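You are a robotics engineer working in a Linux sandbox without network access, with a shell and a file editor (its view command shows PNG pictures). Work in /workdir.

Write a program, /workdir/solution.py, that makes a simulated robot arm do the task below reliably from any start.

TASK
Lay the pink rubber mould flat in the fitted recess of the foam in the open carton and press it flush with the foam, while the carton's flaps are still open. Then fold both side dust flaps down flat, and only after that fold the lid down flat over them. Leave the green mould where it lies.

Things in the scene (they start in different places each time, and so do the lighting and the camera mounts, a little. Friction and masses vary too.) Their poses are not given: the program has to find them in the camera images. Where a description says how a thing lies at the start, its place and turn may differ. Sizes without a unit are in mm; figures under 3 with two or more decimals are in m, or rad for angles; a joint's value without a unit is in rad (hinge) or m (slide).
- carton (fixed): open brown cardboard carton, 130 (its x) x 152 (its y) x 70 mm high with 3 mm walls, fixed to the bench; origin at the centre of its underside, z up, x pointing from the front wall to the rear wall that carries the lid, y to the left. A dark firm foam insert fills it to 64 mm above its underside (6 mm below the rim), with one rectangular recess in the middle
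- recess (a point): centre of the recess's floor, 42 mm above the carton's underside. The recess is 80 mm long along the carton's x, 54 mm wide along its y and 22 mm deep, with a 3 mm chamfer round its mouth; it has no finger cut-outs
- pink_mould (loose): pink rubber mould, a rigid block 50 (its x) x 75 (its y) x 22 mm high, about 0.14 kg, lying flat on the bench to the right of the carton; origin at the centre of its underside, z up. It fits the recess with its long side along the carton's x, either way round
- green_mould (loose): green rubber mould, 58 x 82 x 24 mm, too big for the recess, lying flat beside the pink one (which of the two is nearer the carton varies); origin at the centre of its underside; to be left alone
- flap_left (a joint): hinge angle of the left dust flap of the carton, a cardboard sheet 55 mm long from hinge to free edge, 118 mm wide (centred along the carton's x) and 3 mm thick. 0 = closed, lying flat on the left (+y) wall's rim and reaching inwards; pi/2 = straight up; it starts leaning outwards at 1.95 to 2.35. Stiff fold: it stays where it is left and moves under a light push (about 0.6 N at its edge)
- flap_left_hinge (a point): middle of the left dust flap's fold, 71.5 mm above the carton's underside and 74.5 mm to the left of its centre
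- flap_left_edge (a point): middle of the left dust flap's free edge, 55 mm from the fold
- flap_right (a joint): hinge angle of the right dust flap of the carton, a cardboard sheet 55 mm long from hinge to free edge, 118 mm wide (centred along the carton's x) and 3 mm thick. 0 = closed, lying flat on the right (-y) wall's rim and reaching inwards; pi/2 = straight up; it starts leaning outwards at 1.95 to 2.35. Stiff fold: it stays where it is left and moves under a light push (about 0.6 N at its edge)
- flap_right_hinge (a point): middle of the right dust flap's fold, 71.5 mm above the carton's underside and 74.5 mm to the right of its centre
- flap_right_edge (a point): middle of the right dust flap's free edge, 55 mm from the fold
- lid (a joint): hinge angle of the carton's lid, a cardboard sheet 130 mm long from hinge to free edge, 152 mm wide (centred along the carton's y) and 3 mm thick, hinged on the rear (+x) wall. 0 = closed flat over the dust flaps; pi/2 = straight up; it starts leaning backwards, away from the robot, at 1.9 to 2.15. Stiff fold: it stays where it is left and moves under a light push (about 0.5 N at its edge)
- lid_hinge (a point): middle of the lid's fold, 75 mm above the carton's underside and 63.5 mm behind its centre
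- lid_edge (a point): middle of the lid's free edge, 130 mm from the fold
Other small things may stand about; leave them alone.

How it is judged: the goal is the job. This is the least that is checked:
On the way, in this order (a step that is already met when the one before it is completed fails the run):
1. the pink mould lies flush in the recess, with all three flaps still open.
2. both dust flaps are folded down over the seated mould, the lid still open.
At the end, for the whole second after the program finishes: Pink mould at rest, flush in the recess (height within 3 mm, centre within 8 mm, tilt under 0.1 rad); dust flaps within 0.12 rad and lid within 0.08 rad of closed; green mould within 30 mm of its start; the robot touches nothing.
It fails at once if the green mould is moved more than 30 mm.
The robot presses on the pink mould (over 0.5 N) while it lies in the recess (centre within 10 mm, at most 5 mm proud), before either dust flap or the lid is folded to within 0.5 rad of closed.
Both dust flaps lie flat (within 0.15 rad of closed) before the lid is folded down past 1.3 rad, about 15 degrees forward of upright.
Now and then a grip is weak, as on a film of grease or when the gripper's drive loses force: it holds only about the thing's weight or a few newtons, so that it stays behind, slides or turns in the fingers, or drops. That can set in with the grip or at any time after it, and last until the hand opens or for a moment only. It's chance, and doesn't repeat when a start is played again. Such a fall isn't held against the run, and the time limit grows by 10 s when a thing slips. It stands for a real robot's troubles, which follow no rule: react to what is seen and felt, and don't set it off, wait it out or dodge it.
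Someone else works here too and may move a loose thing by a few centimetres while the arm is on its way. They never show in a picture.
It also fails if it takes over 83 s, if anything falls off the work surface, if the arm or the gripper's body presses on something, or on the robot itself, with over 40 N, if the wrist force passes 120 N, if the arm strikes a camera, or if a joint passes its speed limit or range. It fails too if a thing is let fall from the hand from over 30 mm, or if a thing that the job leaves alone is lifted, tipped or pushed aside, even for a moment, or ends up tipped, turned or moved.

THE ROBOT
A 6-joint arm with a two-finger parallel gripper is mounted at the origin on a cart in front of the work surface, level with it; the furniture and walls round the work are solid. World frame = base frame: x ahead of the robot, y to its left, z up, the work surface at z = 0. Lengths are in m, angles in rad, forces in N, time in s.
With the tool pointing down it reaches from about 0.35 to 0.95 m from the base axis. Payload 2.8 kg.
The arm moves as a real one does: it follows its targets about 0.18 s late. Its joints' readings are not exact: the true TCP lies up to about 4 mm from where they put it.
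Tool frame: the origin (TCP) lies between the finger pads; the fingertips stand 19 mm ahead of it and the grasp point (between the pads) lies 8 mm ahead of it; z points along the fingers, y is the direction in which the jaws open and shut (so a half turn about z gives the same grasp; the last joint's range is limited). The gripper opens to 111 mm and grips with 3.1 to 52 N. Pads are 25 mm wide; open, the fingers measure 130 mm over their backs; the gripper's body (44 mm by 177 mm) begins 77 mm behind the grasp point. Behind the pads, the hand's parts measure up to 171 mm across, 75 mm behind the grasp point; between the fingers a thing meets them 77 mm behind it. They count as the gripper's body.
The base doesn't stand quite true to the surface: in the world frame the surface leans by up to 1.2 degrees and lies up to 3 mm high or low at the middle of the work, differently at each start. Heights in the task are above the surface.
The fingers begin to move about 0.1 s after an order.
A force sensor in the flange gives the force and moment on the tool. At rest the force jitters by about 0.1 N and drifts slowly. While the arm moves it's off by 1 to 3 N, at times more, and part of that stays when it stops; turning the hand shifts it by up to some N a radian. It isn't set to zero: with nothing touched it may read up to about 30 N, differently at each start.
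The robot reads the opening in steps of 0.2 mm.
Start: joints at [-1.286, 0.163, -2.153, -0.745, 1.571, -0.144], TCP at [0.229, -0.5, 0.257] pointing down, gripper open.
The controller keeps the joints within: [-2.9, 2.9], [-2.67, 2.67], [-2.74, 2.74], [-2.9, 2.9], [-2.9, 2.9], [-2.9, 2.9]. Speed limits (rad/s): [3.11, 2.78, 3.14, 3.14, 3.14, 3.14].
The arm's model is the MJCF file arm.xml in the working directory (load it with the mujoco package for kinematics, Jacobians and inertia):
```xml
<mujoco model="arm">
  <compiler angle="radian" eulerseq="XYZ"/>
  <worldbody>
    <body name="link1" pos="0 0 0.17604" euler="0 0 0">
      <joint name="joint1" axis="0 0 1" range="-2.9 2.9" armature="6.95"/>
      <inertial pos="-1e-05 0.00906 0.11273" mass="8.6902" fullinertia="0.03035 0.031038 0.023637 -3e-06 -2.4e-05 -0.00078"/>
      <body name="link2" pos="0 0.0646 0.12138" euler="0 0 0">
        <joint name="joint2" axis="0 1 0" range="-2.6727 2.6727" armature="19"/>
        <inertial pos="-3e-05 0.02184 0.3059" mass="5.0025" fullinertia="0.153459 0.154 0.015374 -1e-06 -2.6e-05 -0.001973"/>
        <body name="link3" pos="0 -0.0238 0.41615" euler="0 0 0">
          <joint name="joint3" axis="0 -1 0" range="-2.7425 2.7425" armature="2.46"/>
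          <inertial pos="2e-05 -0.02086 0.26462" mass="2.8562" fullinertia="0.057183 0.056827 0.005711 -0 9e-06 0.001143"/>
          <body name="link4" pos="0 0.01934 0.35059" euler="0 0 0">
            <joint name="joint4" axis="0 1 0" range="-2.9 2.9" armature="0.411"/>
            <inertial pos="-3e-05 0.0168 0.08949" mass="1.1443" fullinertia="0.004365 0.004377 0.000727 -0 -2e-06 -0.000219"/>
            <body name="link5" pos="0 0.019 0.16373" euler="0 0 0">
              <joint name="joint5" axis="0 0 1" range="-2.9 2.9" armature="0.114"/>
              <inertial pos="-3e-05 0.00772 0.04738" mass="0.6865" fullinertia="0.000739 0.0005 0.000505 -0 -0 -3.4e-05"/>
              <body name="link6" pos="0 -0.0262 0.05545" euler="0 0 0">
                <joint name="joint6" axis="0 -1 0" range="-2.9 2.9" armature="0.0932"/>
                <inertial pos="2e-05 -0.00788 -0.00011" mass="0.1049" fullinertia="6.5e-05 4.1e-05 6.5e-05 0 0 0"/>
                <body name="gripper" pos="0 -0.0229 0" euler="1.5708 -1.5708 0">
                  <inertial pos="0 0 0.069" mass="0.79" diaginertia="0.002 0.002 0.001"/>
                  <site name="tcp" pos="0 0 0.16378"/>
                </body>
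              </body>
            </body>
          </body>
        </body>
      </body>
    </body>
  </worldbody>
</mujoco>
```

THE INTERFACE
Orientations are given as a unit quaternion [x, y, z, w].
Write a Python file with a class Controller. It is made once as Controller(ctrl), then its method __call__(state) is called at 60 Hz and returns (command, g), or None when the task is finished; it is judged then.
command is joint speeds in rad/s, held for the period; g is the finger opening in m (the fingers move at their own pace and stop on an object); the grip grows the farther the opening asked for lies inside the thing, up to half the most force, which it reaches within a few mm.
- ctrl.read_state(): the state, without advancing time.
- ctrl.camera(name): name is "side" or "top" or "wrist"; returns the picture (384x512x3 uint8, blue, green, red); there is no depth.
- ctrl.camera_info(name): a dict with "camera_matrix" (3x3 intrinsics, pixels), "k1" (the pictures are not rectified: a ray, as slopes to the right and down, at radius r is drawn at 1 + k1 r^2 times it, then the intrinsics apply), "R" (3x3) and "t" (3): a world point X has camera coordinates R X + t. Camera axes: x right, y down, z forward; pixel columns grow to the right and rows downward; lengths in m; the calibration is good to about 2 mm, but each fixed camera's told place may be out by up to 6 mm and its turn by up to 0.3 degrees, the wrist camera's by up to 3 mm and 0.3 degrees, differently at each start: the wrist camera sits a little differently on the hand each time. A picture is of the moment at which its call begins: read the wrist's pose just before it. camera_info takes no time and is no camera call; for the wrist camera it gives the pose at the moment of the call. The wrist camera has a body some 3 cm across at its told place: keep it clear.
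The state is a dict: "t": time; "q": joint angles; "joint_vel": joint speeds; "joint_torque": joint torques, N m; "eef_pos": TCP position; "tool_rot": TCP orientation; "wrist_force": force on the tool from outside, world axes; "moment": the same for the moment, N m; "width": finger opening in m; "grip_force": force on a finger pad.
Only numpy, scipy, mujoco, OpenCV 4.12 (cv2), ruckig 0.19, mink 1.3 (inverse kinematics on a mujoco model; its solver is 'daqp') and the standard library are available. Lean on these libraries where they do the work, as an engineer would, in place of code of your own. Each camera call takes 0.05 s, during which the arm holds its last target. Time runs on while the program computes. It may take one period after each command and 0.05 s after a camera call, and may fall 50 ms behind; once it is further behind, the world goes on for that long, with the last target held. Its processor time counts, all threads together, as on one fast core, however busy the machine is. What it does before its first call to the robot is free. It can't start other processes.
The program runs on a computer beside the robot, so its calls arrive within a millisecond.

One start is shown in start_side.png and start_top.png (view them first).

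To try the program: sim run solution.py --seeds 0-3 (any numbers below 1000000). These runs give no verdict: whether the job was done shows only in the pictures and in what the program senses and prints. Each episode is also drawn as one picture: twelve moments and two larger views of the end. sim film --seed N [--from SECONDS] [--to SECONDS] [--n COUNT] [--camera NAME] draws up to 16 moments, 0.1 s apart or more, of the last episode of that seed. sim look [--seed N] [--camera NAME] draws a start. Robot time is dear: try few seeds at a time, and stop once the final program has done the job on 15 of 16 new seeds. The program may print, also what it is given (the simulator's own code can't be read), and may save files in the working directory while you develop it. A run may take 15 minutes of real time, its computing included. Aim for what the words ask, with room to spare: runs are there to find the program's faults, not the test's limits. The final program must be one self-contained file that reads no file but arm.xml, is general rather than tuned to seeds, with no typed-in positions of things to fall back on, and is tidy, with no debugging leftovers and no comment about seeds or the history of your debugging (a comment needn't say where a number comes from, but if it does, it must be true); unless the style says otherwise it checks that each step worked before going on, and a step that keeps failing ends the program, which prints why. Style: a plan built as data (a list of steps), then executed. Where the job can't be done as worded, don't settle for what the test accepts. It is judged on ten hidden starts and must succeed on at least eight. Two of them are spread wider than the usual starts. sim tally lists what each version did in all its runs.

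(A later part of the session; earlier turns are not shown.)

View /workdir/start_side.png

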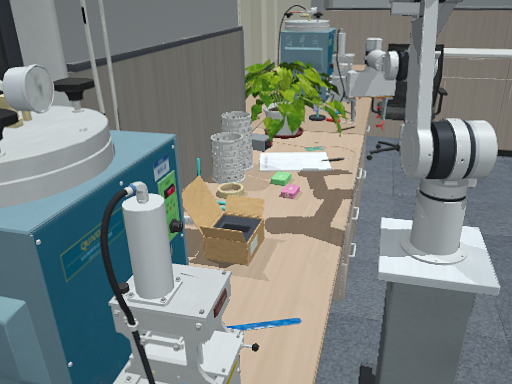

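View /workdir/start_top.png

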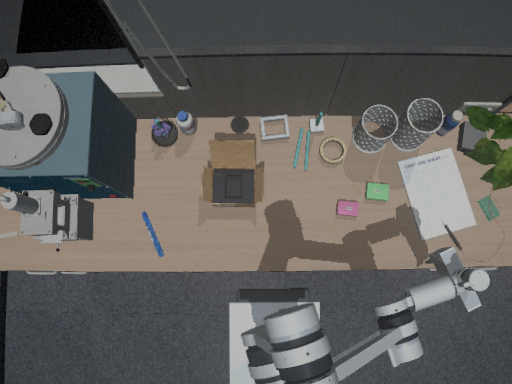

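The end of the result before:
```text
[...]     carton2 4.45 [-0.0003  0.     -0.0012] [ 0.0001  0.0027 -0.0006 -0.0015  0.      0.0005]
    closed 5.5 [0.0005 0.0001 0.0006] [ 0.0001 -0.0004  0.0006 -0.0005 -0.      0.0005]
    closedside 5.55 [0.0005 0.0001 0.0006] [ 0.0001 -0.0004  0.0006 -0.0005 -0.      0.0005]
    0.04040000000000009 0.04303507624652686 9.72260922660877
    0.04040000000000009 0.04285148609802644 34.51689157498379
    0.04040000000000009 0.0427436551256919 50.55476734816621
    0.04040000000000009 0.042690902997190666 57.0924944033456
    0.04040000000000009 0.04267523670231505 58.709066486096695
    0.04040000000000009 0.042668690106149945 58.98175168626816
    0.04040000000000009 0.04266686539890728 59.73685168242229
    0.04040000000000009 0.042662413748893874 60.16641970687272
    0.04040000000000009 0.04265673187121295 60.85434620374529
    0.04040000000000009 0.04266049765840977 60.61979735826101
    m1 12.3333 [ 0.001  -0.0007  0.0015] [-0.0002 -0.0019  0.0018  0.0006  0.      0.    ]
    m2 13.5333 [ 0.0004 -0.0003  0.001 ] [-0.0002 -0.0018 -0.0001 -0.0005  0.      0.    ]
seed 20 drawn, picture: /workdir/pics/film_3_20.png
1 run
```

```bash
cd /workdir; ls dev; cat > dev/v.py <<'E'
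import pickle,glob,cv2,numpy as np
from scipy.spatial.transform import Rotation
rows=[]
for f in sorted(glob.glob('dev/rec_*.pk')):
    rec,log=pickle.load(open(f,'rb'))
    ims=[r[3] for r in rec if r[0] in('carton','top2','closed','closedside','m1','m2')]
    rows+=[np.hstack(ims[:3]),np.hstack(ims[3:])]
cv2.imwrite('pics/m.png',np.vstack(rows))
for st,p in log[::4]:
    if 2.2<st['t']<5.2 or 7<st['t']<9: 
        tip=st['eef_pos']+Rotation.from_quat(st['tool_rot']).apply([0,0,.019])
        print('%.2f'%st['t'],(p[2]*1e3).round(1),((tip-p[:3])*1e3).round(1),st['wrist_force'].round(1),st['width'])
E
python dev/v.py
```

View /workdir/pics/m.png

```text
base.py
g.py
p0.py
p1.py
rec_520.pk
rec_532.pk
t1.py
tops
2.26 240.0 [-10.3 -19.7   0.7] [  0.6   7.7 -11.8] 0.111033
2.33 240.0 [ -6.6 -10.2   0.5] [  0.3   7.4 -12.5] 0.111033
2.39 239.0 [-4.  -4.9  1.6] [ -0.4   6.6 -13.4] 0.111033
2.46 234.4 [-2.4 -2.6  6.5] [  0.    6.7 -12.8] 0.111033
2.52 224.6 [-1.  -1.6 16.4] [ -0.8   5.9 -12.6] 0.111033
2.59 209.9 [ 2.  -1.1 30.5] [ -0.9   6.5 -12.4] 0.111033
2.66 193.1 [ 5.4 -0.7 43.5] [  0.1   6.6 -10.9] 0.111033
2.73 177.1 [ 6.3 -0.6 48.9] [  0.3   6.9 -12.9] 0.111033
2.79 164.7 [ 6.3 -0.5 46.3] [  0.4   6.9 -12.6] 0.111033
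2.86 157.6 [ 5.9 -0.6 36.9] [ -0.3   6.1 -12.2] 0.111033
2.92 155.2 [ 5.  -0.6 23.9] [  1.4   6.2 -13.6] 0.111033
2.99 155.0 [ 4.  -0.7 12.3] [ -0.4   5.6 -13.5] 0.111033
3.06 155.0 [ 3.4 -0.8  5.6] [  1.1   6.6 -13.1] 0.111033
3.12 155.0 [ 3.1 -0.8  3.2] [  0.3   6.5 -13.4] 0.111033
3.19 155.0 [ 3.  -0.8  3.2] [  0.3   5.8 -12.5] 0.111033
3.26 155.0 [ 2.7 -0.6  3.1] [  0.3   6.3 -12.2] 0.111033
3.33 155.0 [ 2.2 -0.2  2.9] [  0.1   6.  -12.4] 0.111033
3.39 155.0 [1.8 0.  2.7] [ -0.2   6.1 -12.1] 0.111033
3.46 155.0 [1.6 0.1 2.5] [ -0.6   6.5 -12. ] 0.111033
3.62 155.2 [1.2 0.2 1.9] [ -0.6   6.3 -12.7] 0.111033
3.69 157.6 [ 1.   0.1 -1. ] [ -0.4   6.4 -12.7] 0.111033
3.76 164.4 [ 0.9  0.1 -8. ] [ -0.3   6.5 -12.7] 0.111033
3.83 173.8 [  0.5   0.1 -17.5] [  0.7   6.3 -12.1] 0.111033
3.89 182.8 [ -3.3  -0.2 -26.8] [ -0.2   6.5 -14.5] 0.111033
3.96 188.4 [ -4.9  -0.3 -27.3] [ -0.7   6.8 -13.5] 0.111033
4.03 189.9 [ -3.8  -0.2 -19.5] [ -0.4   7.5 -12.5] 0.111033
4.09 190.0 [ -2.6  -0.1 -10.8] [  0.    6.4 -11.9] 0.111033
4.16 190.0 [-1.7 -0.1 -5.1] [ -0.1   5.5 -12.2] 0.111033
4.22 190.0 [-1.2 -0.  -2.5] [  0.5   6.1 -12.2] 0.111033
4.29 190.0 [-1. -0. -2.] [  0.1   6.4 -12.9] 0.111033
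4.36 190.0 [-0.9 -0.  -2. ] [  0.1   6.4 -13.4] 0.111033
4.42 190.0 [-0.7  0.  -1.9] [ -0.1   6.4 -13.2] 0.111033
4.49 190.0 [-0.5  0.  -1.7] [ -0.    6.4 -13.4] 0.111033
4.56 190.0 [-0.2  0.  -1.2] [  0.3   6.7 -13.1] 0.111033
4.67 190.0 [ 0.2  0.1 -0.1] [ -0.6   6.5 -13.1] 0.111033
4.74 190.0 [0.3 0.1 0.2] [ -0.5   6.3 -12.6] 0.1095
4.81 190.0 [0.4 0.1 0.4] [ -0.6   6.2 -12.8] 0.103368
4.88 190.0 [0.4 0.1 0.4] [ -0.4   6.2 -12.9] 0.09570300000000001
4.94 190.0 [0.4 0.1 0.4] [ -0.3   6.4 -12.7] 0.08760000000000001
5.01 190.0 [0.4 0.1 0.5] [ -0.4   6.3 -13. ] 0.079497
5.08 190.0 [0.4 0.1 0.5] [ -0.3   6.2 -13. ] 0.071175
5.14 190.0 [0.4 0.1 0.5] [ -0.5   6.4 -13. ] 0.063072
7.04 58.6 [1.2 0.4 3.7] [ -0.5   6.5 -12.5] 0.000438
7.11 57.8 [1.  0.3 3.5] [ -0.8   7.1 -12.3] 0.000438
7.17 57.0 [0.8 0.2 3.2] [ -0.5   7.2 -12.2] 0.000438
7.24 56.2 [0.7 0.1 2.9] [  0.5   7.1 -13. ] 0.000438
7.31 55.4 [0.6 0.1 2.7] [  0.4   6.3 -12.8] 0.000438
7.38 54.6 [0.5 0.  2.5] [  0.5   6.4 -12.5] 0.000438
7.44 53.8 [0.5 0.  2.5] [ -0.1   6.2 -12.9] 0.000438
7.51 53.0 [0.5 0.  2.5] [  0.2   6.8 -12.7] 0.000438
7.58 52.2 [0.6 0.  2.6] [  0.5   6.9 -12.6] 0.000438
7.64 51.4 [0.6 0.  2.6] [  0.5   6.9 -12.6] 0.000438
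7.71 50.6 [0.6 0.  2.6] [  0.2   7.  -12.6] 0.000438
7.78 49.8 [0.6 0.  2.6] [  0.4   7.2 -12.6] 0.000438
7.84 49.0 [0.6 0.  2.6] [  0.5   6.7 -12.2] 0.000438
7.91 48.2 [0.6 0.  2.5] [  0.4   6.9 -12.2] 0.000438
7.97 47.4 [0.6 0.  2.5] [ -0.2   6.2 -12.5] 0.000438
8.04 46.6 [0.6 0.  2.5] [  0.1   6.9 -12.3] 0.000438
8.11 45.8 [0.6 0.  2.5] [  0.5   6.7 -12.2] 0.000438
8.18 45.0 [0.6 0.  2.5] [  0.    6.9 -12.2] 0.000438
8.24 44.2 [0.6 0.  2.6] [-1.8  6.2 -7.5] 0.000438
8.31 44.2 [0.8 0.  2.3] [-32.4   3.4  27.1] 0.000438
8.38 44.2 [1.  0.1 2.2] [-46.3   2.   40.6] 0.000438
8.44 44.2 [1.  0.1 2.2] [-50.4   2.   43.6] 0.000438
8.51 44.2 [1.  0.1 2.2] [-51.2   1.9  43.9] 0.000438
8.57 44.2 [1.  0.1 2.2] [-52.3   1.5  44.9] 0.000438
8.64 44.2 [1.  0.1 2.2] [-53.1   1.6  45.4] 0.000438
8.71 44.2 [1.  0.1 2.2] [-52.9   1.4  45.5] 0.000438
8.78 44.3 [1.  0.1 2.1] [-52.7   1.5  45.4] 0.000438
8.84 45.9 [1.  0.1 0.5] [-53.1   1.5  45.7] 0.000438
8.91 51.7 [ 1.   0.1 -5.4] [-53.2   1.4  45.6] 0.000438
8.97 62.9 [  1.2   0.1 -16.4] [-15.6   4.2   2.6] 0.000438
```

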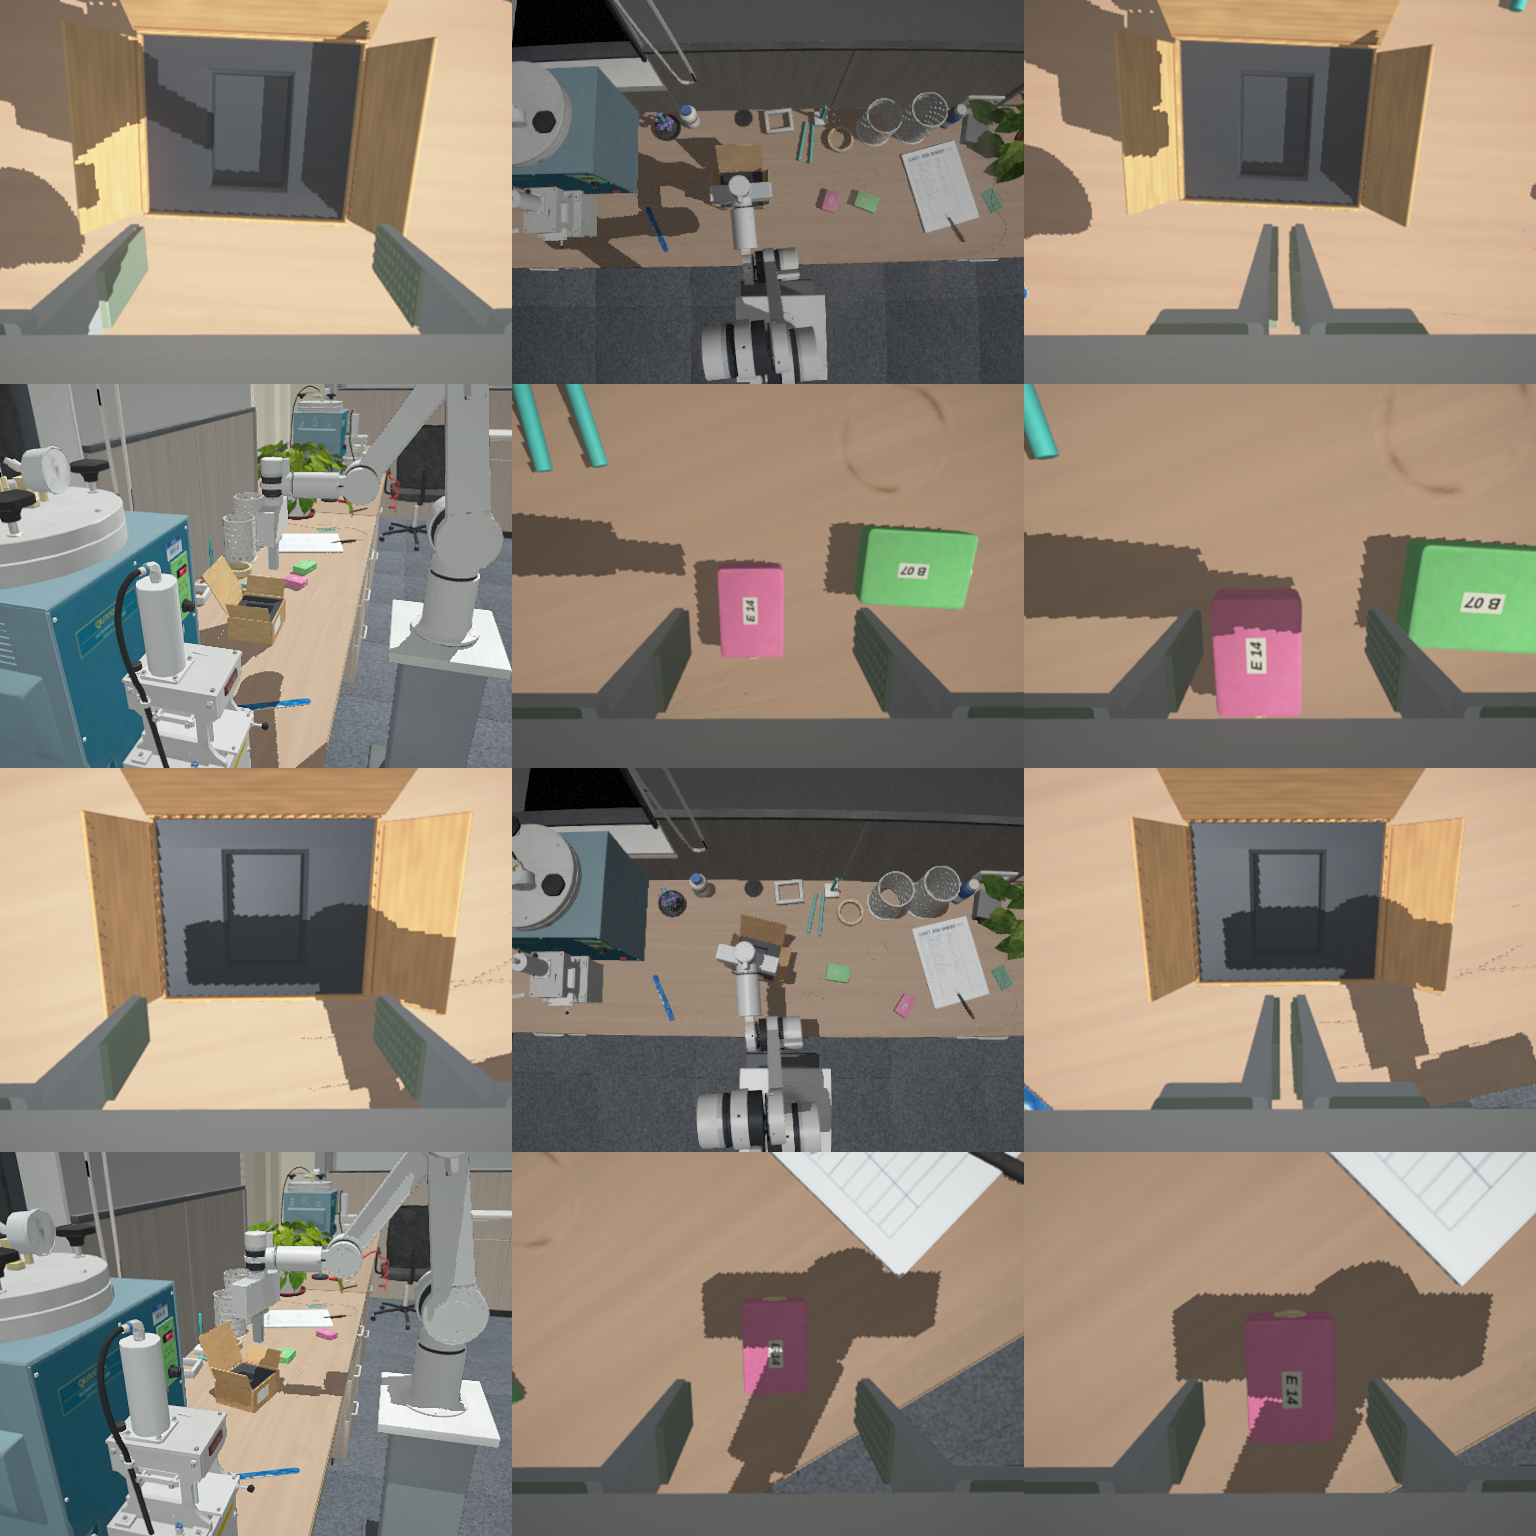

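```bash
cd /workdir; cat > solution.py <<'E'
"""Pack the pink mould in the carton's recess, then fold the dust flaps and the lid.

The top camera finds things roughly, the wrist camera measures them by fitting their known
shapes to their outlines, and heights are confirmed by touch. PLAN, near the end, lists the steps.
Units are m, rad, N and s. A hand pose is (x, y, z, yaw, lean) of the point between the fingertips.
"""
from dataclasses import dataclass

import cv2
import mink
import mujoco
import numpy as np
from ruckig import InputParameter, Ruckig, Trajectory
from scipy.optimize import least_squares
from scipy.spatial.transform import Rotation

cv2.setNumThreads(1)

# The robot.
DT = 1 / 60
TIP_AHEAD = 0.019                # fingertips ahead of the TCP
PAD_HALF = 0.0125                # half a finger's width
FINGER = 0.010                   # a finger's thickness at its tip
FULL_OPEN = 0.111
BODY_ROWS = 60                   # rows at the foot of a wrist picture that may show the hand's body
WRIST_TURN = 2.6                 # most that a grasp may ask of the last joint

# The things.
MOULD = np.array([0.075, 0.050, 0.022])   # its frame here: at its centre, x along its length
MOULD_ROUND = 0.002              # radius of its edges
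GREEN_HEIGHT = 0.024
FOAM_HALF = np.array([0.062, 0.073])      # the carton's frame here: at the centre of the foam's top
FOAM_HEIGHT = 0.064
SHEET = 0.003

# The motions.
FAST, CARRY, FOLD, NEAR, CREEP = 0.45, 0.35, 0.11, 0.03, 0.004
TRAVEL_Z = 0.225                 # fingertips above the open lid
HOVER_Z = 0.155                  # a held mould above the open dust flaps
GRIP_DEPTH = 0.011               # how far the fingertips reach down the mould's sides
JAW_GAP = 0.008                  # room at each side of the mould on the way down
TOUCH_FORCE = 3.0


@dataclass(frozen=True)
class Flap:
    """A hinged sheet, in the carton's frame."""
    hinge: tuple
    inward: tuple
    length: float
    width: float
    widest: float                # its largest angle at the start
    overlap: float               # how far from the free edge the fingers push
    finger_half: float           # half the shut fingers' size in the direction of the push
    lean: float                  # the hand's lean while it is behind the sheet
    tolerance: float             # largest angle that is taken as closed

    def point(self, angle, radius, across=0.0):
        inward = np.array(self.inward)
        return (self.hinge + radius * (np.cos(angle) * inward + [0, 0, np.sin(angle)])
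                + across * np.cross([0, 0, 1], inward))


LEFT_FLAP = Flap((0, 0.0745, 0.0075), (0, -1, 0), 0.055, 0.118, 2.35, 0.013, FINGER, 0.0, 0.08)
RIGHT_FLAP = Flap((0, -0.0745, 0.0075), (0, 1, 0), 0.055, 0.118, 2.35, 0.013, FINGER, 0.0, 0.08)
# Leaning towards the robot keeps the wrist and its camera away from the wall behind the bench.
LID = Flap((0.0635, 0, 0.011), (-1, 0, 0), 0.130, 0.152, 2.15, 0.018, PAD_HALF, 0.35, 0.05)


class StepFailed(Exception):
    """A step's check failed; the message says why."""


# ---------------------------------------------------------------- geometry

@dataclass
class Frame:
    pos: np.ndarray
    rot: np.ndarray

    @property
    def yaw(self):
        return np.arctan2(self.rot[1, 0], self.rot[0, 0])

    @property
    def tilt(self):
        return np.arccos(min(abs(self.rot[2, 2]), 1.0))

    def to_world(self, points):
        return np.asarray(points) @ self.rot.T + self.pos

    def to_local(self, points):
        return (np.asarray(points) - self.pos) @ self.rot

    def relative(self, other):
        return Frame(self.to_local(other.pos), self.rot.T @ other.rot)

    def compose(self, other):
        return Frame(self.to_world(other.pos), self.rot @ other.rot)


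def turn(yaw, lean=0.0):
    """Rotation by yaw about the vertical, with the top leaning back towards -x."""
    return Rotation.from_euler("ZY", [yaw, -lean]).as_matrix()


def wrap(angle, period=2 * np.pi):
    return (angle + period / 2) % period - period / 2


def box_corners(low, high):
    return np.stack(np.meshgrid(*zip(low, high)), -1).reshape(-1, 3)


def box_distance(points, low, high):
    """Signed distance of points from an axis-aligned box."""
    d = np.maximum(np.asarray(low) - points, points - np.asarray(high))
    return np.linalg.norm(np.maximum(d, 0), axis=-1) + np.minimum(d.max(-1), 0)


def hull_distance(pixels, corners):
    """Signed distance of pixels from the convex hull of corners."""
    a = corners[cv2.convexHull(corners.astype(np.float32), returnPoints=False)[:, 0]]
    edge = np.roll(a, -1, axis=0) - a
    offset = pixels[:, None] - a
    along = np.clip((offset * edge).sum(-1) / (edge * edge).sum(-1), 0, 1)
    distance = np.linalg.norm(offset - along[..., None] * edge, axis=-1).min(1)
    inside = (edge[:, 0] * offset[..., 1] >= edge[:, 1] * offset[..., 0]).all(1)
    return np.where(inside, -distance, distance)


# ---------------------------------------------------------------- vision

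CELL = 0.004
GRID = np.stack(np.meshgrid(np.arange(0.2, 0.9, CELL), np.arange(-0.7, 0.6, CELL), indexing="ij"), -1)


def grid_at(z):
    return np.dstack([GRID, np.full(GRID.shape[:2], z)])


class View:
    """A picture, its camera model and its colour measures."""

    def __init__(self, ctrl, name):
        info = ctrl.camera_info(name)
        self.K, self.R, self.t = (np.array(info[key], float) for key in ("camera_matrix", "R", "t"))
        self.k1 = info["k1"]
        self.eye = -self.R.T @ self.t
        b, g, r = cv2.split(cv2.GaussianBlur(ctrl.camera(name).astype(np.float32), (0, 0), 0.6))
        total = b + g + r + 10
        self.warmth = (r - b) / total        # wood and cardboard are warm, the foam is not
        self.green = (g - np.maximum(r, b)) / total
        magenta = (r + b) / 2 - g
        # Cutting at half the nearby peak puts the outline in the same place in light and in shade.
        self.pink = ((magenta > 0.05 * total) & (r > b) & (b > g)
                     & (magenta > 0.5 * cv2.dilate(magenta, np.ones((3, 3)))))

    def project(self, points):
        c = points @ self.R.T + self.t
        s = c[..., :2] / c[..., 2:]
        return s * (1 + self.k1 * (s * s).sum(-1, keepdims=True)) * self.K.diagonal()[:2] + self.K[:2, 2]

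    def on_plane(self, pixels, z):
        slopes = cv2.undistortPoints(pixels.reshape(-1, 1, 2).astype(float), self.K, np.array([self.k1, 0, 0, 0]))
        rays = np.c_[slopes[:, 0], np.ones(len(slopes))] @ self.R
        return self.eye + rays * (z - self.eye[2]) / rays[:, 2:]

    def sample(self, layer, points):
        """A layer's values at a 2-D array of world points."""
        return cv2.remap(layer.astype(np.float32), self.project(points).astype(np.float32), None,
                         cv2.INTER_LINEAR, borderMode=cv2.BORDER_REPLICATE)

    def wood_warmth(self):
        return np.median(self.warmth[self.warmth > 0.04])


def outlines(mask):
    return list(cv2.findContours(mask.astype(np.uint8), cv2.RETR_LIST, cv2.CHAIN_APPROX_NONE)[0])


def rectangle(points):
    """Centre and yaw of the long side of the smallest rectangle round points in a plane."""
    box = cv2.boxPoints(cv2.minAreaRect(points[:, :2].astype(np.float32))).astype(float)
    side = max(box[1] - box[0], box[2] - box[1], key=np.linalg.norm)
    return box.mean(0), wrap(np.arctan2(side[1], side[0]), np.pi)


def spot_carton(top):
    """The carton, roughly: the best match of a grey rectangle of the foam's size in a warm border."""
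    grey = np.clip(1.5 - 2 * top.sample(top.warmth, grid_at(FOAM_HEIGHT)) / top.wood_warmth(), 0, 1)
    patch = np.stack(np.meshgrid(*[np.arange(-28, 29) * CELL] * 2, indexing="ij"), -1)
    matches = []
    for yaw in np.linspace(-0.75, 0.75, 21):
        d = box_distance(patch @ turn(yaw)[:2, :2], -FOAM_HALF, FOAM_HALF)
        inner, border = d < 0, (d > 0) & (d < 0.016)
        score = cv2.filter2D(grey, -1, (inner / inner.sum() - border / border.sum()).astype(np.float32))
        matches.append((score.max(), yaw, *GRID.reshape(-1, 2)[score.argmax()]))
    score, yaw, x, y = max(matches)
    if score < 0.4:
        raise StepFailed("no open carton in the top picture")
    return Frame(np.array([x, y, FOAM_HEIGHT]), turn(yaw))


def spot_mould(top):
    """The pink mould, roughly, or None."""
    blobs = outlines(top.sample(top.pink, grid_at(MOULD[2])) > 0.5)
    blob = max(blobs, key=cv2.contourArea, default=None)
    if blob is None or cv2.contourArea(blob) * CELL ** 2 < 0.2 * MOULD[0] * MOULD[1]:
        return None
    centre, yaw = rectangle(GRID[blob[:, 0, 1], blob[:, 0, 0]])
    return Frame(np.r_[centre, MOULD[2] / 2], turn(yaw))


def spot_clutter(tops):
    """Points that things other than the moulds may fill, from top pictures with the arm in different places.

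    A thing can reach a height only if the whole column under it hides the wood.
    """
    filled, points = True, []
    masks = []
    for top in tops:
        moulds = cv2.dilate((top.pink | (top.green > 0.03)).astype(np.uint8), np.ones((5, 5)))
        other = (top.warmth < 0.35 * top.wood_warmth()).astype(np.uint8)
        masks.append(cv2.morphologyEx(other, cv2.MORPH_CLOSE, np.ones((3, 3))) > moulds)
    for z in (0.01, 0.05, 0.10, 0.14, 0.18):
        grid = grid_at(z)
        for top, mask in zip(tops, masks):
            filled = filled & (top.sample(mask, grid) > 0.5)
        points.append(grid[filled])
    return np.vstack(points)


def spot_green(view):
    """Points on the top of the green mould, or of anything else that is green."""
    mask = cv2.morphologyEx((view.green > 0.07).astype(np.uint8), cv2.MORPH_OPEN, np.ones((5, 5)))
    blobs = outlines(mask)
    return view.on_plane(np.vstack(blobs), GREEN_HEIGHT) if blobs else np.empty((0, 3))


def fit_outline(view, pixels, corners, radius, guess, tilt_weight):
    """Fit a rounded convex shape to outline pixels; returns its frame and the share of pixels it explains."""
    def frame(p):
        return Frame(guess.pos + p[:3], Rotation.from_rotvec(p[3:]).as_matrix() @ guess.rot)

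    def misfit(p):
        shape = frame(p)
        rounding = radius * view.K[0, 0] / (view.R[2] @ shape.pos + view.t[2])
        # A traced outline runs half a pixel inside the true edge.
        return hull_distance(pixels, view.project(shape.to_world(corners))) - rounding + 0.5

    p = np.zeros(6)
    for scale in (4.0, 0.8):
        p = least_squares(lambda p: np.r_[soften(misfit(p), scale), tilt_weight * p[3:5]], p,
                          x_scale=[1e-3] * 3 + [0.02] * 3, xtol=1e-4, ftol=1e-4, max_nfev=25).x
    return frame(p), np.mean(np.abs(misfit(p)) < 1.5)


def soften(residual, scale):
    """Residuals whose squares give the Cauchy loss."""
    return np.sign(residual) * scale * np.sqrt(np.log1p((residual / scale) ** 2))


def clear_of_hand(view, pixels, hand, opening):
    """The outline pixels that are neither at the picture's border nor at the hand."""
    height, width = view.pink.shape
    keep = box_distance(pixels, [2, 2], [width - 3, height - BODY_ROWS]) < 0
    for side in (-1, 1):
        finger = box_corners([-PAD_HALF, side * opening / 2, 0], [PAD_HALF, side * (opening / 2 + 0.016), 0.08])
        keep &= hull_distance(pixels, view.project(hand.to_world(finger))) > 10
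    return pixels[keep]


def measure_carton(view, hand, opening, guess):
    """The carton's frame, from the foam's outline in a wrist picture."""
    corners = box_corners(np.r_[-FOAM_HALF, 0], np.r_[FOAM_HALF, 0])[::2]
    expected = view.project(guess.to_world(corners))
    blobs = [blob for blob in outlines(view.warmth < 0.5 * view.wood_warmth()) if len(blob) > 200]
    pixels = np.vstack(blobs)[::2, 0].astype(float) if blobs else np.empty((0, 2))
    pixels = clear_of_hand(view, pixels[np.abs(hull_distance(pixels, expected)) < 30], hand, opening)
    if len(pixels) < 200:
        raise StepFailed("the foam's outline is not in the wrist picture")
    carton, share = fit_outline(view, pixels, corners, 0.0, guess, tilt_weight=1000)
    if share < 0.6:
        raise StepFailed(f"the foam's outline fits its shape only by {share:.0%}")
    return Frame(carton.pos, turn(carton.yaw))


def measure_mould(view, hand, opening, guess=None):
    """The pink mould's frame, from its outline in a wrist picture, or None if it is not to be seen."""
    blob = max(outlines(view.pink), key=cv2.contourArea, default=None)
    if blob is None or cv2.contourArea(blob) < 800:
        return None
    outline = blob[:, 0].astype(float)
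    pixels = clear_of_hand(view, outline, hand, opening)[::2]
    if len(pixels) < 30:
        return None
    if guess is None:
        area = cv2.contourArea(view.on_plane(outline, 0.0)[:, :2].astype(np.float32))
        top = view.eye[2] * (1 - np.sqrt(1.08 * MOULD[0] * MOULD[1] / area))
        centre, yaw = rectangle(view.on_plane(outline, top))
        guess = Frame(np.r_[centre, top - MOULD[2] / 2], turn(yaw))
    corners = box_corners(MOULD_ROUND - MOULD / 2, MOULD / 2 - MOULD_ROUND)
    mould, share = fit_outline(view, pixels, corners, MOULD_ROUND, guess, tilt_weight=300)
    if share < 0.9:
        tipped = [Frame(mould.pos, mould.rot @ Rotation.from_rotvec(0.3 * axis).as_matrix())
                  for axis in np.r_[np.eye(3)[:2], -np.eye(3)[:2]]]
        other, better = max((fit_outline(view, pixels, corners, MOULD_ROUND, start, tilt_weight=3)
                             for start in tipped), key=lambda fit: fit[1])
        if better > share + 0.08:
            mould, share = other, better
    return mould if share > 0.6 else None


# ---------------------------------------------------------------- the arm

class Arm:
    """Cartesian motions, as generators that yield one command per period."""

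    def __init__(self, ctrl):
        model = mujoco.MjModel.from_xml_path("arm.xml")
        self.config = mink.Configuration(model)
        self.task = mink.FrameTask("tcp", "site", position_cost=1.0, orientation_cost=0.3)
        speeds = {model.joint(i).name: 2.2 for i in range(model.njnt)}
        self.limits = [mink.ConfigurationLimit(model), mink.VelocityLimit(model, speeds)]
        self.state = ctrl.read_state()
        self.config.update(np.array(self.state["q"]))
        self.pose = np.r_[self.hand.pos, self.hand.yaw, 0.0]
        self.opening = FULL_OPEN
        self.held_width = None

    @property
    def hand(self):
        """The measured hand: origin between the fingertips, x to the camera, z up the fingers."""
        rot = Rotation.from_quat(self.state["tool_rot"]).as_matrix() * [1, -1, -1]
        return Frame(self.state["eef_pos"] - TIP_AHEAD * rot[:, 2], rot)

    def tick(self):
        rot = turn(*self.pose[3:])
        self.task.set_target(mink.SE3.from_rotation_and_translation(
            mink.SO3.from_matrix(rot * [1, -1, -1]), self.pose[:3] + TIP_AHEAD * rot[:, 2]))
        speeds = mink.solve_ik(self.config, [self.task], DT, "daqp", damping=1e-8, limits=self.limits)
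        self.config.integrate_inplace(speeds, DT)
        yield speeds, self.opening

    def wait(self, seconds):
        for _ in range(round(seconds / DT)):
            yield from self.tick()

    def settle(self, tolerance=0.003):
        """Wait until the hand has caught up with its target and is nearly still."""
        for _ in range(round(1.2 / DT)):
            if (np.linalg.norm(self.hand.pos - self.pose[:3]) < tolerance
                    and np.abs(self.state["joint_vel"]).max() < 0.02):
                return
            yield from self.tick()

    def follow(self, poses, speed, stop=None):
        """Pass through poses; returns True if the test stop cut the motion short."""
        path = np.vstack([self.pose, poses])
        steps = np.linalg.norm(np.diff(path, axis=0) * [1, 1, 1, 0.25, 0.25], axis=1)
        marks = np.r_[0, np.cumsum(steps + 1e-7)]
        request, profile = InputParameter(1), Trajectory(1)
        request.target_position = [marks[-1]]
        request.max_velocity, request.max_acceleration, request.max_jerk = [speed], [1.3], [12.0]
        Ruckig(1).calculate(request, profile)
        for t in np.arange(DT, profile.duration + DT, DT):
            s = profile.at_time(min(t, profile.duration))[0][0]
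            self.pose = np.array([np.interp(s, marks, column) for column in path.T])
            yield from self.tick()
            if stop and stop():
                return True
        return False

    def move(self, pos, yaw=None, lean=0.0, speed=FAST):
        yield from self.follow([[*pos, self.pose[3] if yaw is None else yaw, lean]], speed)

    def move_z(self, z, speed=FAST):
        yield from self.move([*self.pose[:2], z], lean=self.pose[4], speed=speed)

    def travel(self, pos, yaw, lean=0.0):
        """Go to a place, over the top of everything unless it is close by."""
        if np.linalg.norm(pos[:2] - self.pose[:2]) > 0.07:
            yield from self.move_z(max(self.pose[2], TRAVEL_Z))
        yield from self.move([*pos[:2], max(self.pose[2], pos[2])], yaw, lean)
        yield from self.move_z(pos[2])

    def lower(self, z, speed=CREEP):
        """Go down to z or until something is touched; returns the height of the touch, or None."""
        yield from self.settle()
        readings = []
        for _ in range(6):
            readings.append(self.state["wrist_force"][2])
            yield from self.tick()
        rest, start = np.mean(readings), self.pose[2]

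        def touched():
            return self.state["wrist_force"][2] - rest > TOUCH_FORCE

        if not (yield from self.follow([[*self.pose[:2], z, *self.pose[3:]]], speed, touched)):
            for _ in range(12):
                if touched():
                    break
                yield from self.tick()
            else:
                return None
        # The target runs ahead of the hand, so it is taken back at once to keep the force low.
        height = self.hand.pos[2]
        self.pose[2] = min(self.pose[2] + 0.25 * speed, start)
        yield from self.wait(0.25)
        return height

    def set_opening(self, opening):
        """Move the fingers and wait until they arrive or stop."""
        self.opening = opening
        widths = []
        while len(widths) < 20 or abs(widths[-1] - widths[-8]) > 0.0004:
            widths.append(self.state["width"])
            if abs(widths[-1] - opening) < 0.001:
                return
            yield from self.tick()


# ---------------------------------------------------------------- choosing a grasp

@dataclass
class Grasp:
    pos: np.ndarray
    yaw: float
    width: float

    def clearance(self, obstacles):
        """Distance from obstacle points to the room that the hand sweeps on its way down."""
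        points = Frame(self.pos, turn(self.yaw)).to_local(obstacles)
        jaws = self.width / 2 + JAW_GAP + FINGER
        parts = [([-PAD_HALF, -jaws, 0], [PAD_HALF, jaws, 1]),
                 ([-0.022, -0.089, 0.085], [0.022, 0.089, 1]),
                 ([0, -0.02, 0.14], [0.09, 0.02, 1])]
        return min(box_distance(points, low, high).min(initial=1.0) for low, high in parts)


def carton_points(carton):
    """Points on the rim and wherever the open flaps and lid may be."""
    return carton.to_world([flap.point(angle, radius, across)
                            for flap in (LEFT_FLAP, RIGHT_FLAP, LID)
                            for angle in np.linspace(1.9, flap.widest, 4)
                            for radius in np.linspace(0, flap.length, 7)
                            for across in np.linspace(-flap.width / 2, flap.width / 2, 15)])


def choose_grasp(mould, obstacles, present_yaw):
    """The grasp across the mould's width if there is room for it, else the one with the most room."""
    pos = mould.pos + [0, 0, MOULD[2] / 2 - GRIP_DEPTH]
    obstacles = obstacles[np.linalg.norm(obstacles[:, :2] - pos[:2], axis=1) < 0.15]
    bearing = np.arctan2(pos[1], pos[0])
    grasps = [Grasp(pos, bearing + wrap(mould.yaw + quarter * np.pi / 2 - bearing), MOULD[1 - quarter % 2])
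              for quarter in range(4)]

    def merit(grasp):
        room = grasp.clearance(obstacles)
        return (min(room, 0.004) + 0.1 * min(room, 0.02) + 0.002 * (grasp.width == MOULD[1])
                - 0.0002 * abs(grasp.yaw - present_yaw))

    grasp = max((g for g in grasps if abs(g.yaw - bearing) < WRIST_TURN), key=merit)
    return grasp, grasp.clearance(obstacles)


# ---------------------------------------------------------------- the steps

class Job:
    """What is known about the scene, and the steps, each of which checks its own result."""

    def __init__(self, ctrl):
        self.ctrl = ctrl
        self.arm = Arm(ctrl)
        self.home = self.arm.pose.copy()
        self.carton = None
        self.fixtures = None     # obstacle points of the carton
        self.clutter = None      # obstacle points of other things
        self.green = None        # obstacle points of the green mould
        self.foam_z = None       # height at which the fingertips touch the foam

    # Looking.

    def look(self):
        """A wrist picture from rest, with the hand's frame and opening."""
        yield from self.arm.settle()
        return View(self.ctrl, "wrist"), self.arm.hand, self.arm.state["width"]

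    def look_into_carton(self):
        yield from self.arm.travel(self.carton.to_world([-0.05, 0, HOVER_Z - FOAM_HEIGHT]), self.carton.yaw)
        return (yield from self.look())

    def find_mould(self):
        """The mould's rough frame from the top camera, with the arm moved aside if it hides the mould."""
        top = View(self.ctrl, "top")
        if spot_mould(top) is None:
            yield from self.arm.travel(self.home[:3], self.home[3])
            yield from self.arm.settle()
            top = View(self.ctrl, "top")
        mould = spot_mould(top)
        if mould is None:
            raise StepFailed("no pink mould in the top picture")
        self.green = spot_green(top)
        return mould

    def look_at_held(self, in_hand):
        """The mould's frame relative to the hand, given where it should be."""
        view, hand, opening = yield from self.look()
        mould = measure_mould(view, hand, opening, hand.compose(in_hand))
        if mould is None or np.linalg.norm(hand.to_local(mould.pos)) > 0.03:
            raise StepFailed("the mould is not seen in the hand")
        return hand.relative(mould)

    def obstacles(self):
        return np.vstack([self.fixtures, self.clutter, self.green])

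    def is_in_recess(self, mould):
        local = self.carton.relative(mould)
        return (np.linalg.norm(local.pos[:2]) < 0.006 and abs(wrap(local.yaw, np.pi)) < 0.12
                and local.pos[2] + MOULD[2] / 2 < 0.009 and local.tilt < 0.2)

    # Handling the mould.

    def approach(self):
        """Bring the open fingers just above the mould; returns it and the grasp, which is None if it is packed."""
        arm = self.arm
        mould = yield from self.find_mould()
        grasp, _ = choose_grasp(mould, self.obstacles(), arm.pose[3])
        arm.opening = grasp.width + 2 * JAW_GAP
        yield from arm.travel(np.r_[grasp.pos[:2] - 0.015 * turn(grasp.yaw)[:2, 0], HOVER_Z], grasp.yaw)
        mould = None
        for _ in range(6):
            view, hand, opening = yield from self.look()
            mould = measure_mould(view, hand, opening, mould) or measure_mould(view, hand, opening)
            if mould is None:
                raise StepFailed("the wrist camera does not see the mould lying flat")
            if self.is_in_recess(mould):
                return mould, None
            grasp, room = choose_grasp(mould, self.obstacles(), arm.pose[3])
            above = grasp.pos + [0, 0, GRIP_DEPTH + 0.025]
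            arm.opening = grasp.width + 2 * JAW_GAP
            aside = np.linalg.norm(above[:2] - arm.pose[:2]) + 0.05 * abs(grasp.yaw - arm.pose[3])
            if aside < 0.006 and abs(above[2] - arm.pose[2]) < 0.015:
                return mould, grasp
            yield from arm.move_z(max(arm.pose[2], HOVER_Z))
            yield from arm.travel(above, grasp.yaw)
        raise StepFailed("the mould does not stay in one place")

    def pick(self, mould, grasp):
        """Grip the mould and raise it a little; returns its frame relative to the hand."""
        arm = self.arm
        yield from arm.move(grasp.pos + [0, 0, GRIP_DEPTH + 0.006], grasp.yaw)
        yield from arm.set_opening(grasp.width + 2 * JAW_GAP)
        touch = yield from arm.lower(grasp.pos[2], NEAR)
        if touch is not None and touch > grasp.pos[2] + GRIP_DEPTH / 2:
            raise StepFailed("the fingers met something on the way down to the mould")
        yield from arm.set_opening(grasp.width - 0.012)
        if abs(arm.state["width"] - grasp.width) > 0.005:
            raise StepFailed("the fingers did not close on the mould")
        gripped = yield from self.look_at_held(arm.hand.relative(mould))
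        arm.held_width = arm.state["width"]
        yield from arm.move_z(arm.pose[2] + 0.018)
        in_hand = yield from self.look_at_held(gripped)
        if gripped.pos[2] - in_hand.pos[2] > 0.004:
            yield from arm.lower(arm.pose[2] - 0.012, NEAR)
            raise StepFailed("the mould slides in the fingers")
        return in_hand

    def carry(self, pos, yaw):
        """Move with the mould in the hand."""
        arm = self.arm
        yield from arm.move(pos, yaw, speed=CARRY)
        if arm.state["width"] < arm.held_width - 0.005:
            raise StepFailed("the mould slipped out of the hand")

    def release(self):
        arm = self.arm
        yield from arm.set_opening(arm.held_width + JAW_GAP)
        arm.held_width = None
        yield from arm.move_z(arm.pose[2] + 0.03)

    def insert(self, in_hand):
        """Carry the mould in over the right flap and lower it into the recess as far as the fingers allow."""
        arm, carton = self.arm, self.carton
        height = carton.pos[2] + HOVER_Z - FOAM_HEIGHT
        yield from self.carry([*arm.pose[:2], height], None)
        start = carton.to_local(arm.pose[:3])
        if start[0] > 0 and abs(start[1]) > 0.1:     # keep in front of the lid
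            yield from self.carry([*carton.to_world([0.01, np.clip(start[1], -0.13, 0.13), 0])[:2], height], carton.yaw)
        yield from self.carry([*carton.pos[:2], height], carton.yaw)
        yield from self.carry(carton.to_world([0, 0, 0.032]), carton.yaw)
        in_hand = yield from self.look_at_held(in_hand)
        yaw = carton.yaw - wrap(in_hand.yaw, np.pi)
        corners = in_hand.to_world(box_corners(-MOULD / 2, MOULD / 2))
        hang = -corners[:, 2].min()
        centre = carton.pos[:2] - (turn(yaw) @ in_hand.pos)[:2]
        yield from self.carry([*centre, carton.pos[2] + hang + 0.004], yaw)
        yield from arm.settle(0.0007)
        touch = yield from arm.lower(carton.pos[2] - 0.007, 1.5 * CREEP)
        yield from arm.move_z(arm.pose[2] + 0.001)
        yield from self.release()
        if touch is None or touch - carton.pos[2] > hang - 0.005:
            raise StepFailed("the mould did not enter the recess")
        self.foam_z = touch

    # The steps of the plan.

    def survey(self):
        first = View(self.ctrl, "top")
        self.carton = self.carton or spot_carton(first)
        self.carton = measure_carton(*(yield from self.look_into_carton()), self.carton)
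        self.fixtures = carton_points(self.carton)
        clutter = spot_clutter([first, View(self.ctrl, "top")])
        self.clutter = clutter[np.abs(self.carton.to_local(clutter)[:, :2]).max(1) > 0.13]

    def lay_mould(self):
        mould, grasp = yield from self.approach()
        if grasp:
            in_hand = yield from self.pick(mould, grasp)
            yield from self.insert(in_hand)

    def press_mould(self):
        arm, carton = self.arm, self.carton
        arm.opening = 0.0
        mould = measure_mould(*(yield from self.look_into_carton()))
        if mould is None or not self.is_in_recess(mould):
            raise StepFailed("the mould is not in the recess")
        yield from arm.travel(np.r_[mould.pos[:2], self.foam_z + 0.005], carton.yaw)
        touch = yield from arm.lower(self.foam_z - 0.004)
        yield from arm.move_z(self.foam_z + 0.02)
        if touch is None or abs(touch - self.foam_z) > 0.002:
            raise StepFailed("the mould is not flush with the foam")

    def fold(self, flap):
        """Take the sheet round its fold with the shut fingers, and press it down."""
        arm = self.arm
        carton = Frame(np.r_[self.carton.pos[:2], self.foam_z], self.carton.rot)
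        poses = []
        for angle in np.linspace(flap.widest + 0.012 / flap.length, 0.004 / (flap.length - flap.overlap), 40):
            lean = flap.lean * np.clip(angle - 0.4, 0, 1)
            finger = np.pi / 2 - lean
            # The fingers' flank carries the edge; once the sheet is past them, their tips push on its face.
            corner = (flap.point(angle, flap.length) - direction(flap, min(angle, finger)) * flap.overlap
                      + direction(flap, angle + np.pi / 2) * SHEET / 2)
            tip = corner + direction(flap, finger + np.pi / 2) * flap.finger_half
            poses.append([*carton.to_world(tip), carton.yaw, lean])
        start = np.array(poses[0])
        above = carton.pos[2] + flap.hinge[2] + flap.length + 0.02
        yield from arm.move_z(max(arm.pose[2], above))
        yield from arm.move([*start[:2], arm.pose[2]], *start[3:])
        yield from arm.move_z(start[2], CARRY)
        yield from arm.settle(0.005)
        yield from arm.follow(poses, FOLD)
        closed = carton.pos[2] + flap.hinge[2] + SHEET / 2
        touch = yield from arm.lower(closed - 0.004)
        yield from arm.move_z(closed + 0.02)
        if touch is None or touch - closed > flap.tolerance * (flap.length - flap.overlap):
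            raise StepFailed("it is not felt lying flat")

    def withdraw(self):
        yield from self.look_into_carton()


def direction(flap, angle):
    return flap.point(angle, 1.0) - flap.hinge


# ---------------------------------------------------------------- the plan

@dataclass(frozen=True)
class Step:
    name: str
    action: object
    args: tuple = ()
    tries: int = 2


PLAN = [
    Step("survey the carton", Job.survey),
    Step("lay the mould in the recess", Job.lay_mould, tries=4),
    Step("press the mould flush", Job.press_mould),
    Step("fold the left dust flap", Job.fold, (LEFT_FLAP,)),
    Step("fold the right dust flap", Job.fold, (RIGHT_FLAP,)),
    Step("fold the lid", Job.fold, (LID,)),
    Step("withdraw", Job.withdraw),
]


class Controller:
    def __init__(self, ctrl):
        self.job = Job(ctrl)
        self.commands = self.execute(PLAN)

    def __call__(self, state):
        self.job.arm.state = state
        return next(self.commands, None)

    def execute(self, plan):
        for step in plan:
            for _ in range(step.tries):
                try:
                    yield from step.action(self.job, *step.args)
                    break
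                except StepFailed as failure:
                    print(f"{step.name}: {failure}")
            else:
                return
        print("done")
E
cat > dev/t2.py <<'E'
import sys,pickle,glob,time; sys.path.insert(0,'.')
import solution as S
from solution import *
np.set_printoptions(precision=4,suppress=True)
class C:
    def __init__(s,r): s.r=r
    def camera_info(s,n): return s.r[2]
    def camera(s,n): return s.r[3]
def hand(st):
    rot = Rotation.from_quat(st["tool_rot"]).as_matrix() * [1, -1, -1]
    return Frame(st["eef_pos"] - TIP_AHEAD * rot[:, 2], rot)
fo=S.fit_outline
def f(*a,**k):
    t=time.time();r=fo(*a,**k); print('   fit',len(a[1]),r[0].pos,'%.3f %.3f share %.2f %.2fs'%(r[0].yaw,r[0].tilt,r[1],time.time()-t)); return r
S.fit_outline=f
if __name__=='__main__':
  for fn in sorted(glob.glob('dev/rec_*.pk')):
    rec,log=pickle.load(open(fn,'rb')); R={r[0]:r for r in rec}
    g=spot_carton(View(C(R['top']),'')); print(g.pos,g.yaw)
    for k in('carton','carton2'): measure_carton(View(C(R[k]),''),hand(R[k][1]),R[k][1]['width'],g)
    print(spot_mould(View(C(R['top2']),'')).pos)
    for rr in (.001,.002,.004):
      S.MOULD_ROUND=rr;print(rr)
      for k in('m1','m2'): measure_mould(View(C(R[k]),''),hand(R[k][1]),R[k][1]['width'])
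E
python dev/t2.py
```

```text
[0.52  0.12  0.064] 0.07499999999999994
   fit 374 [0.5227 0.126  0.0633] 0.017 0.001 share 0.99 0.03s
   fit 336 [0.5224 0.1262 0.0633] 0.016 0.000 share 1.00 0.02s
[ 0.4788 -0.1956  0.011 ]
0.001
   fit 150 [ 0.4795 -0.1907  0.0136] -0.312 0.001 share 0.97 0.02s
   fit 156 [ 0.48   -0.1912  0.0167] -0.306 0.001 share 0.98 0.02s
0.002
   fit 150 [ 0.48   -0.1909  0.0154] -0.313 0.001 share 0.99 0.03s
   fit 156 [ 0.4806 -0.1915  0.018 ] -0.305 0.001 share 0.98 0.03s
0.004
   fit 150 [ 0.4811 -0.1913  0.019 ] -0.312 0.001 share 1.00 0.02s
   fit 156 [ 0.4818 -0.1919  0.0204] -0.305 0.001 share 0.99 0.02s
[0.532 0.104 0.064] -0.225
   fit 378 [0.5265 0.1007 0.0682] -0.237 0.001 share 1.00 0.04s
   fit 339 [0.5264 0.1008 0.0683] -0.237 0.000 share 1.00 0.04s
[ 0.3705 -0.4203  0.011 ]
0.001
   fit 153 [ 0.3665 -0.4236  0.0095] -0.566 0.000 share 0.90 0.03s
   fit 153 [ 0.3667 -0.4231  0.0093] -0.569 0.097 share 0.90 0.04s
   fit 153 [ 0.3664 -0.4234  0.0098] -0.567 0.059 share 0.90 0.09s
   fit 153 [ 0.3663 -0.4243  0.0092] -0.562 0.120 share 0.89 0.06s
   fit 153 [ 0.3663 -0.4233  0.01  ] -0.566 0.082 share 0.91 0.05s
   fit 208 [ 0.3664 -0.4243  0.0099] -0.562 0.001 share 0.88 0.05s
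   fit 208 [ 0.3664 -0.4241  0.0102] -0.562 0.035 share 0.88 0.07s
   fit 208 [ 0.3664 -0.4241  0.0102] -0.562 0.034 share 0.88 0.07s
   fit 208 [ 0.3664 -0.4241  0.0102] -0.562 0.034 share 0.88 0.05s
   fit 208 [ 0.3664 -0.4241  0.0102] -0.562 0.035 share 0.88 0.04s
0.002
   fit 153 [ 0.3668 -0.4237  0.0109] -0.566 0.000 share 0.90 0.03s
   fit 208 [ 0.3668 -0.4245  0.0113] -0.561 0.001 share 0.88 0.04s
   fit 208 [ 0.3667 -0.4243  0.0116] -0.562 0.035 share 0.89 0.04s
   fit 208 [ 0.3667 -0.4243  0.0116] -0.562 0.034 share 0.89 0.03s
   fit 208 [ 0.3667 -0.4243  0.0116] -0.562 0.035 share 0.89 0.03s
   fit 208 [ 0.3667 -0.4243  0.0116] -0.562 0.036 share 0.89 0.04s
0.004
   fit 153 [ 0.3672 -0.424   0.0136] -0.567 0.000 share 0.92 0.03s
   fit 208 [ 0.3674 -0.4248  0.014 ] -0.562 0.001 share 0.92 0.03s
```

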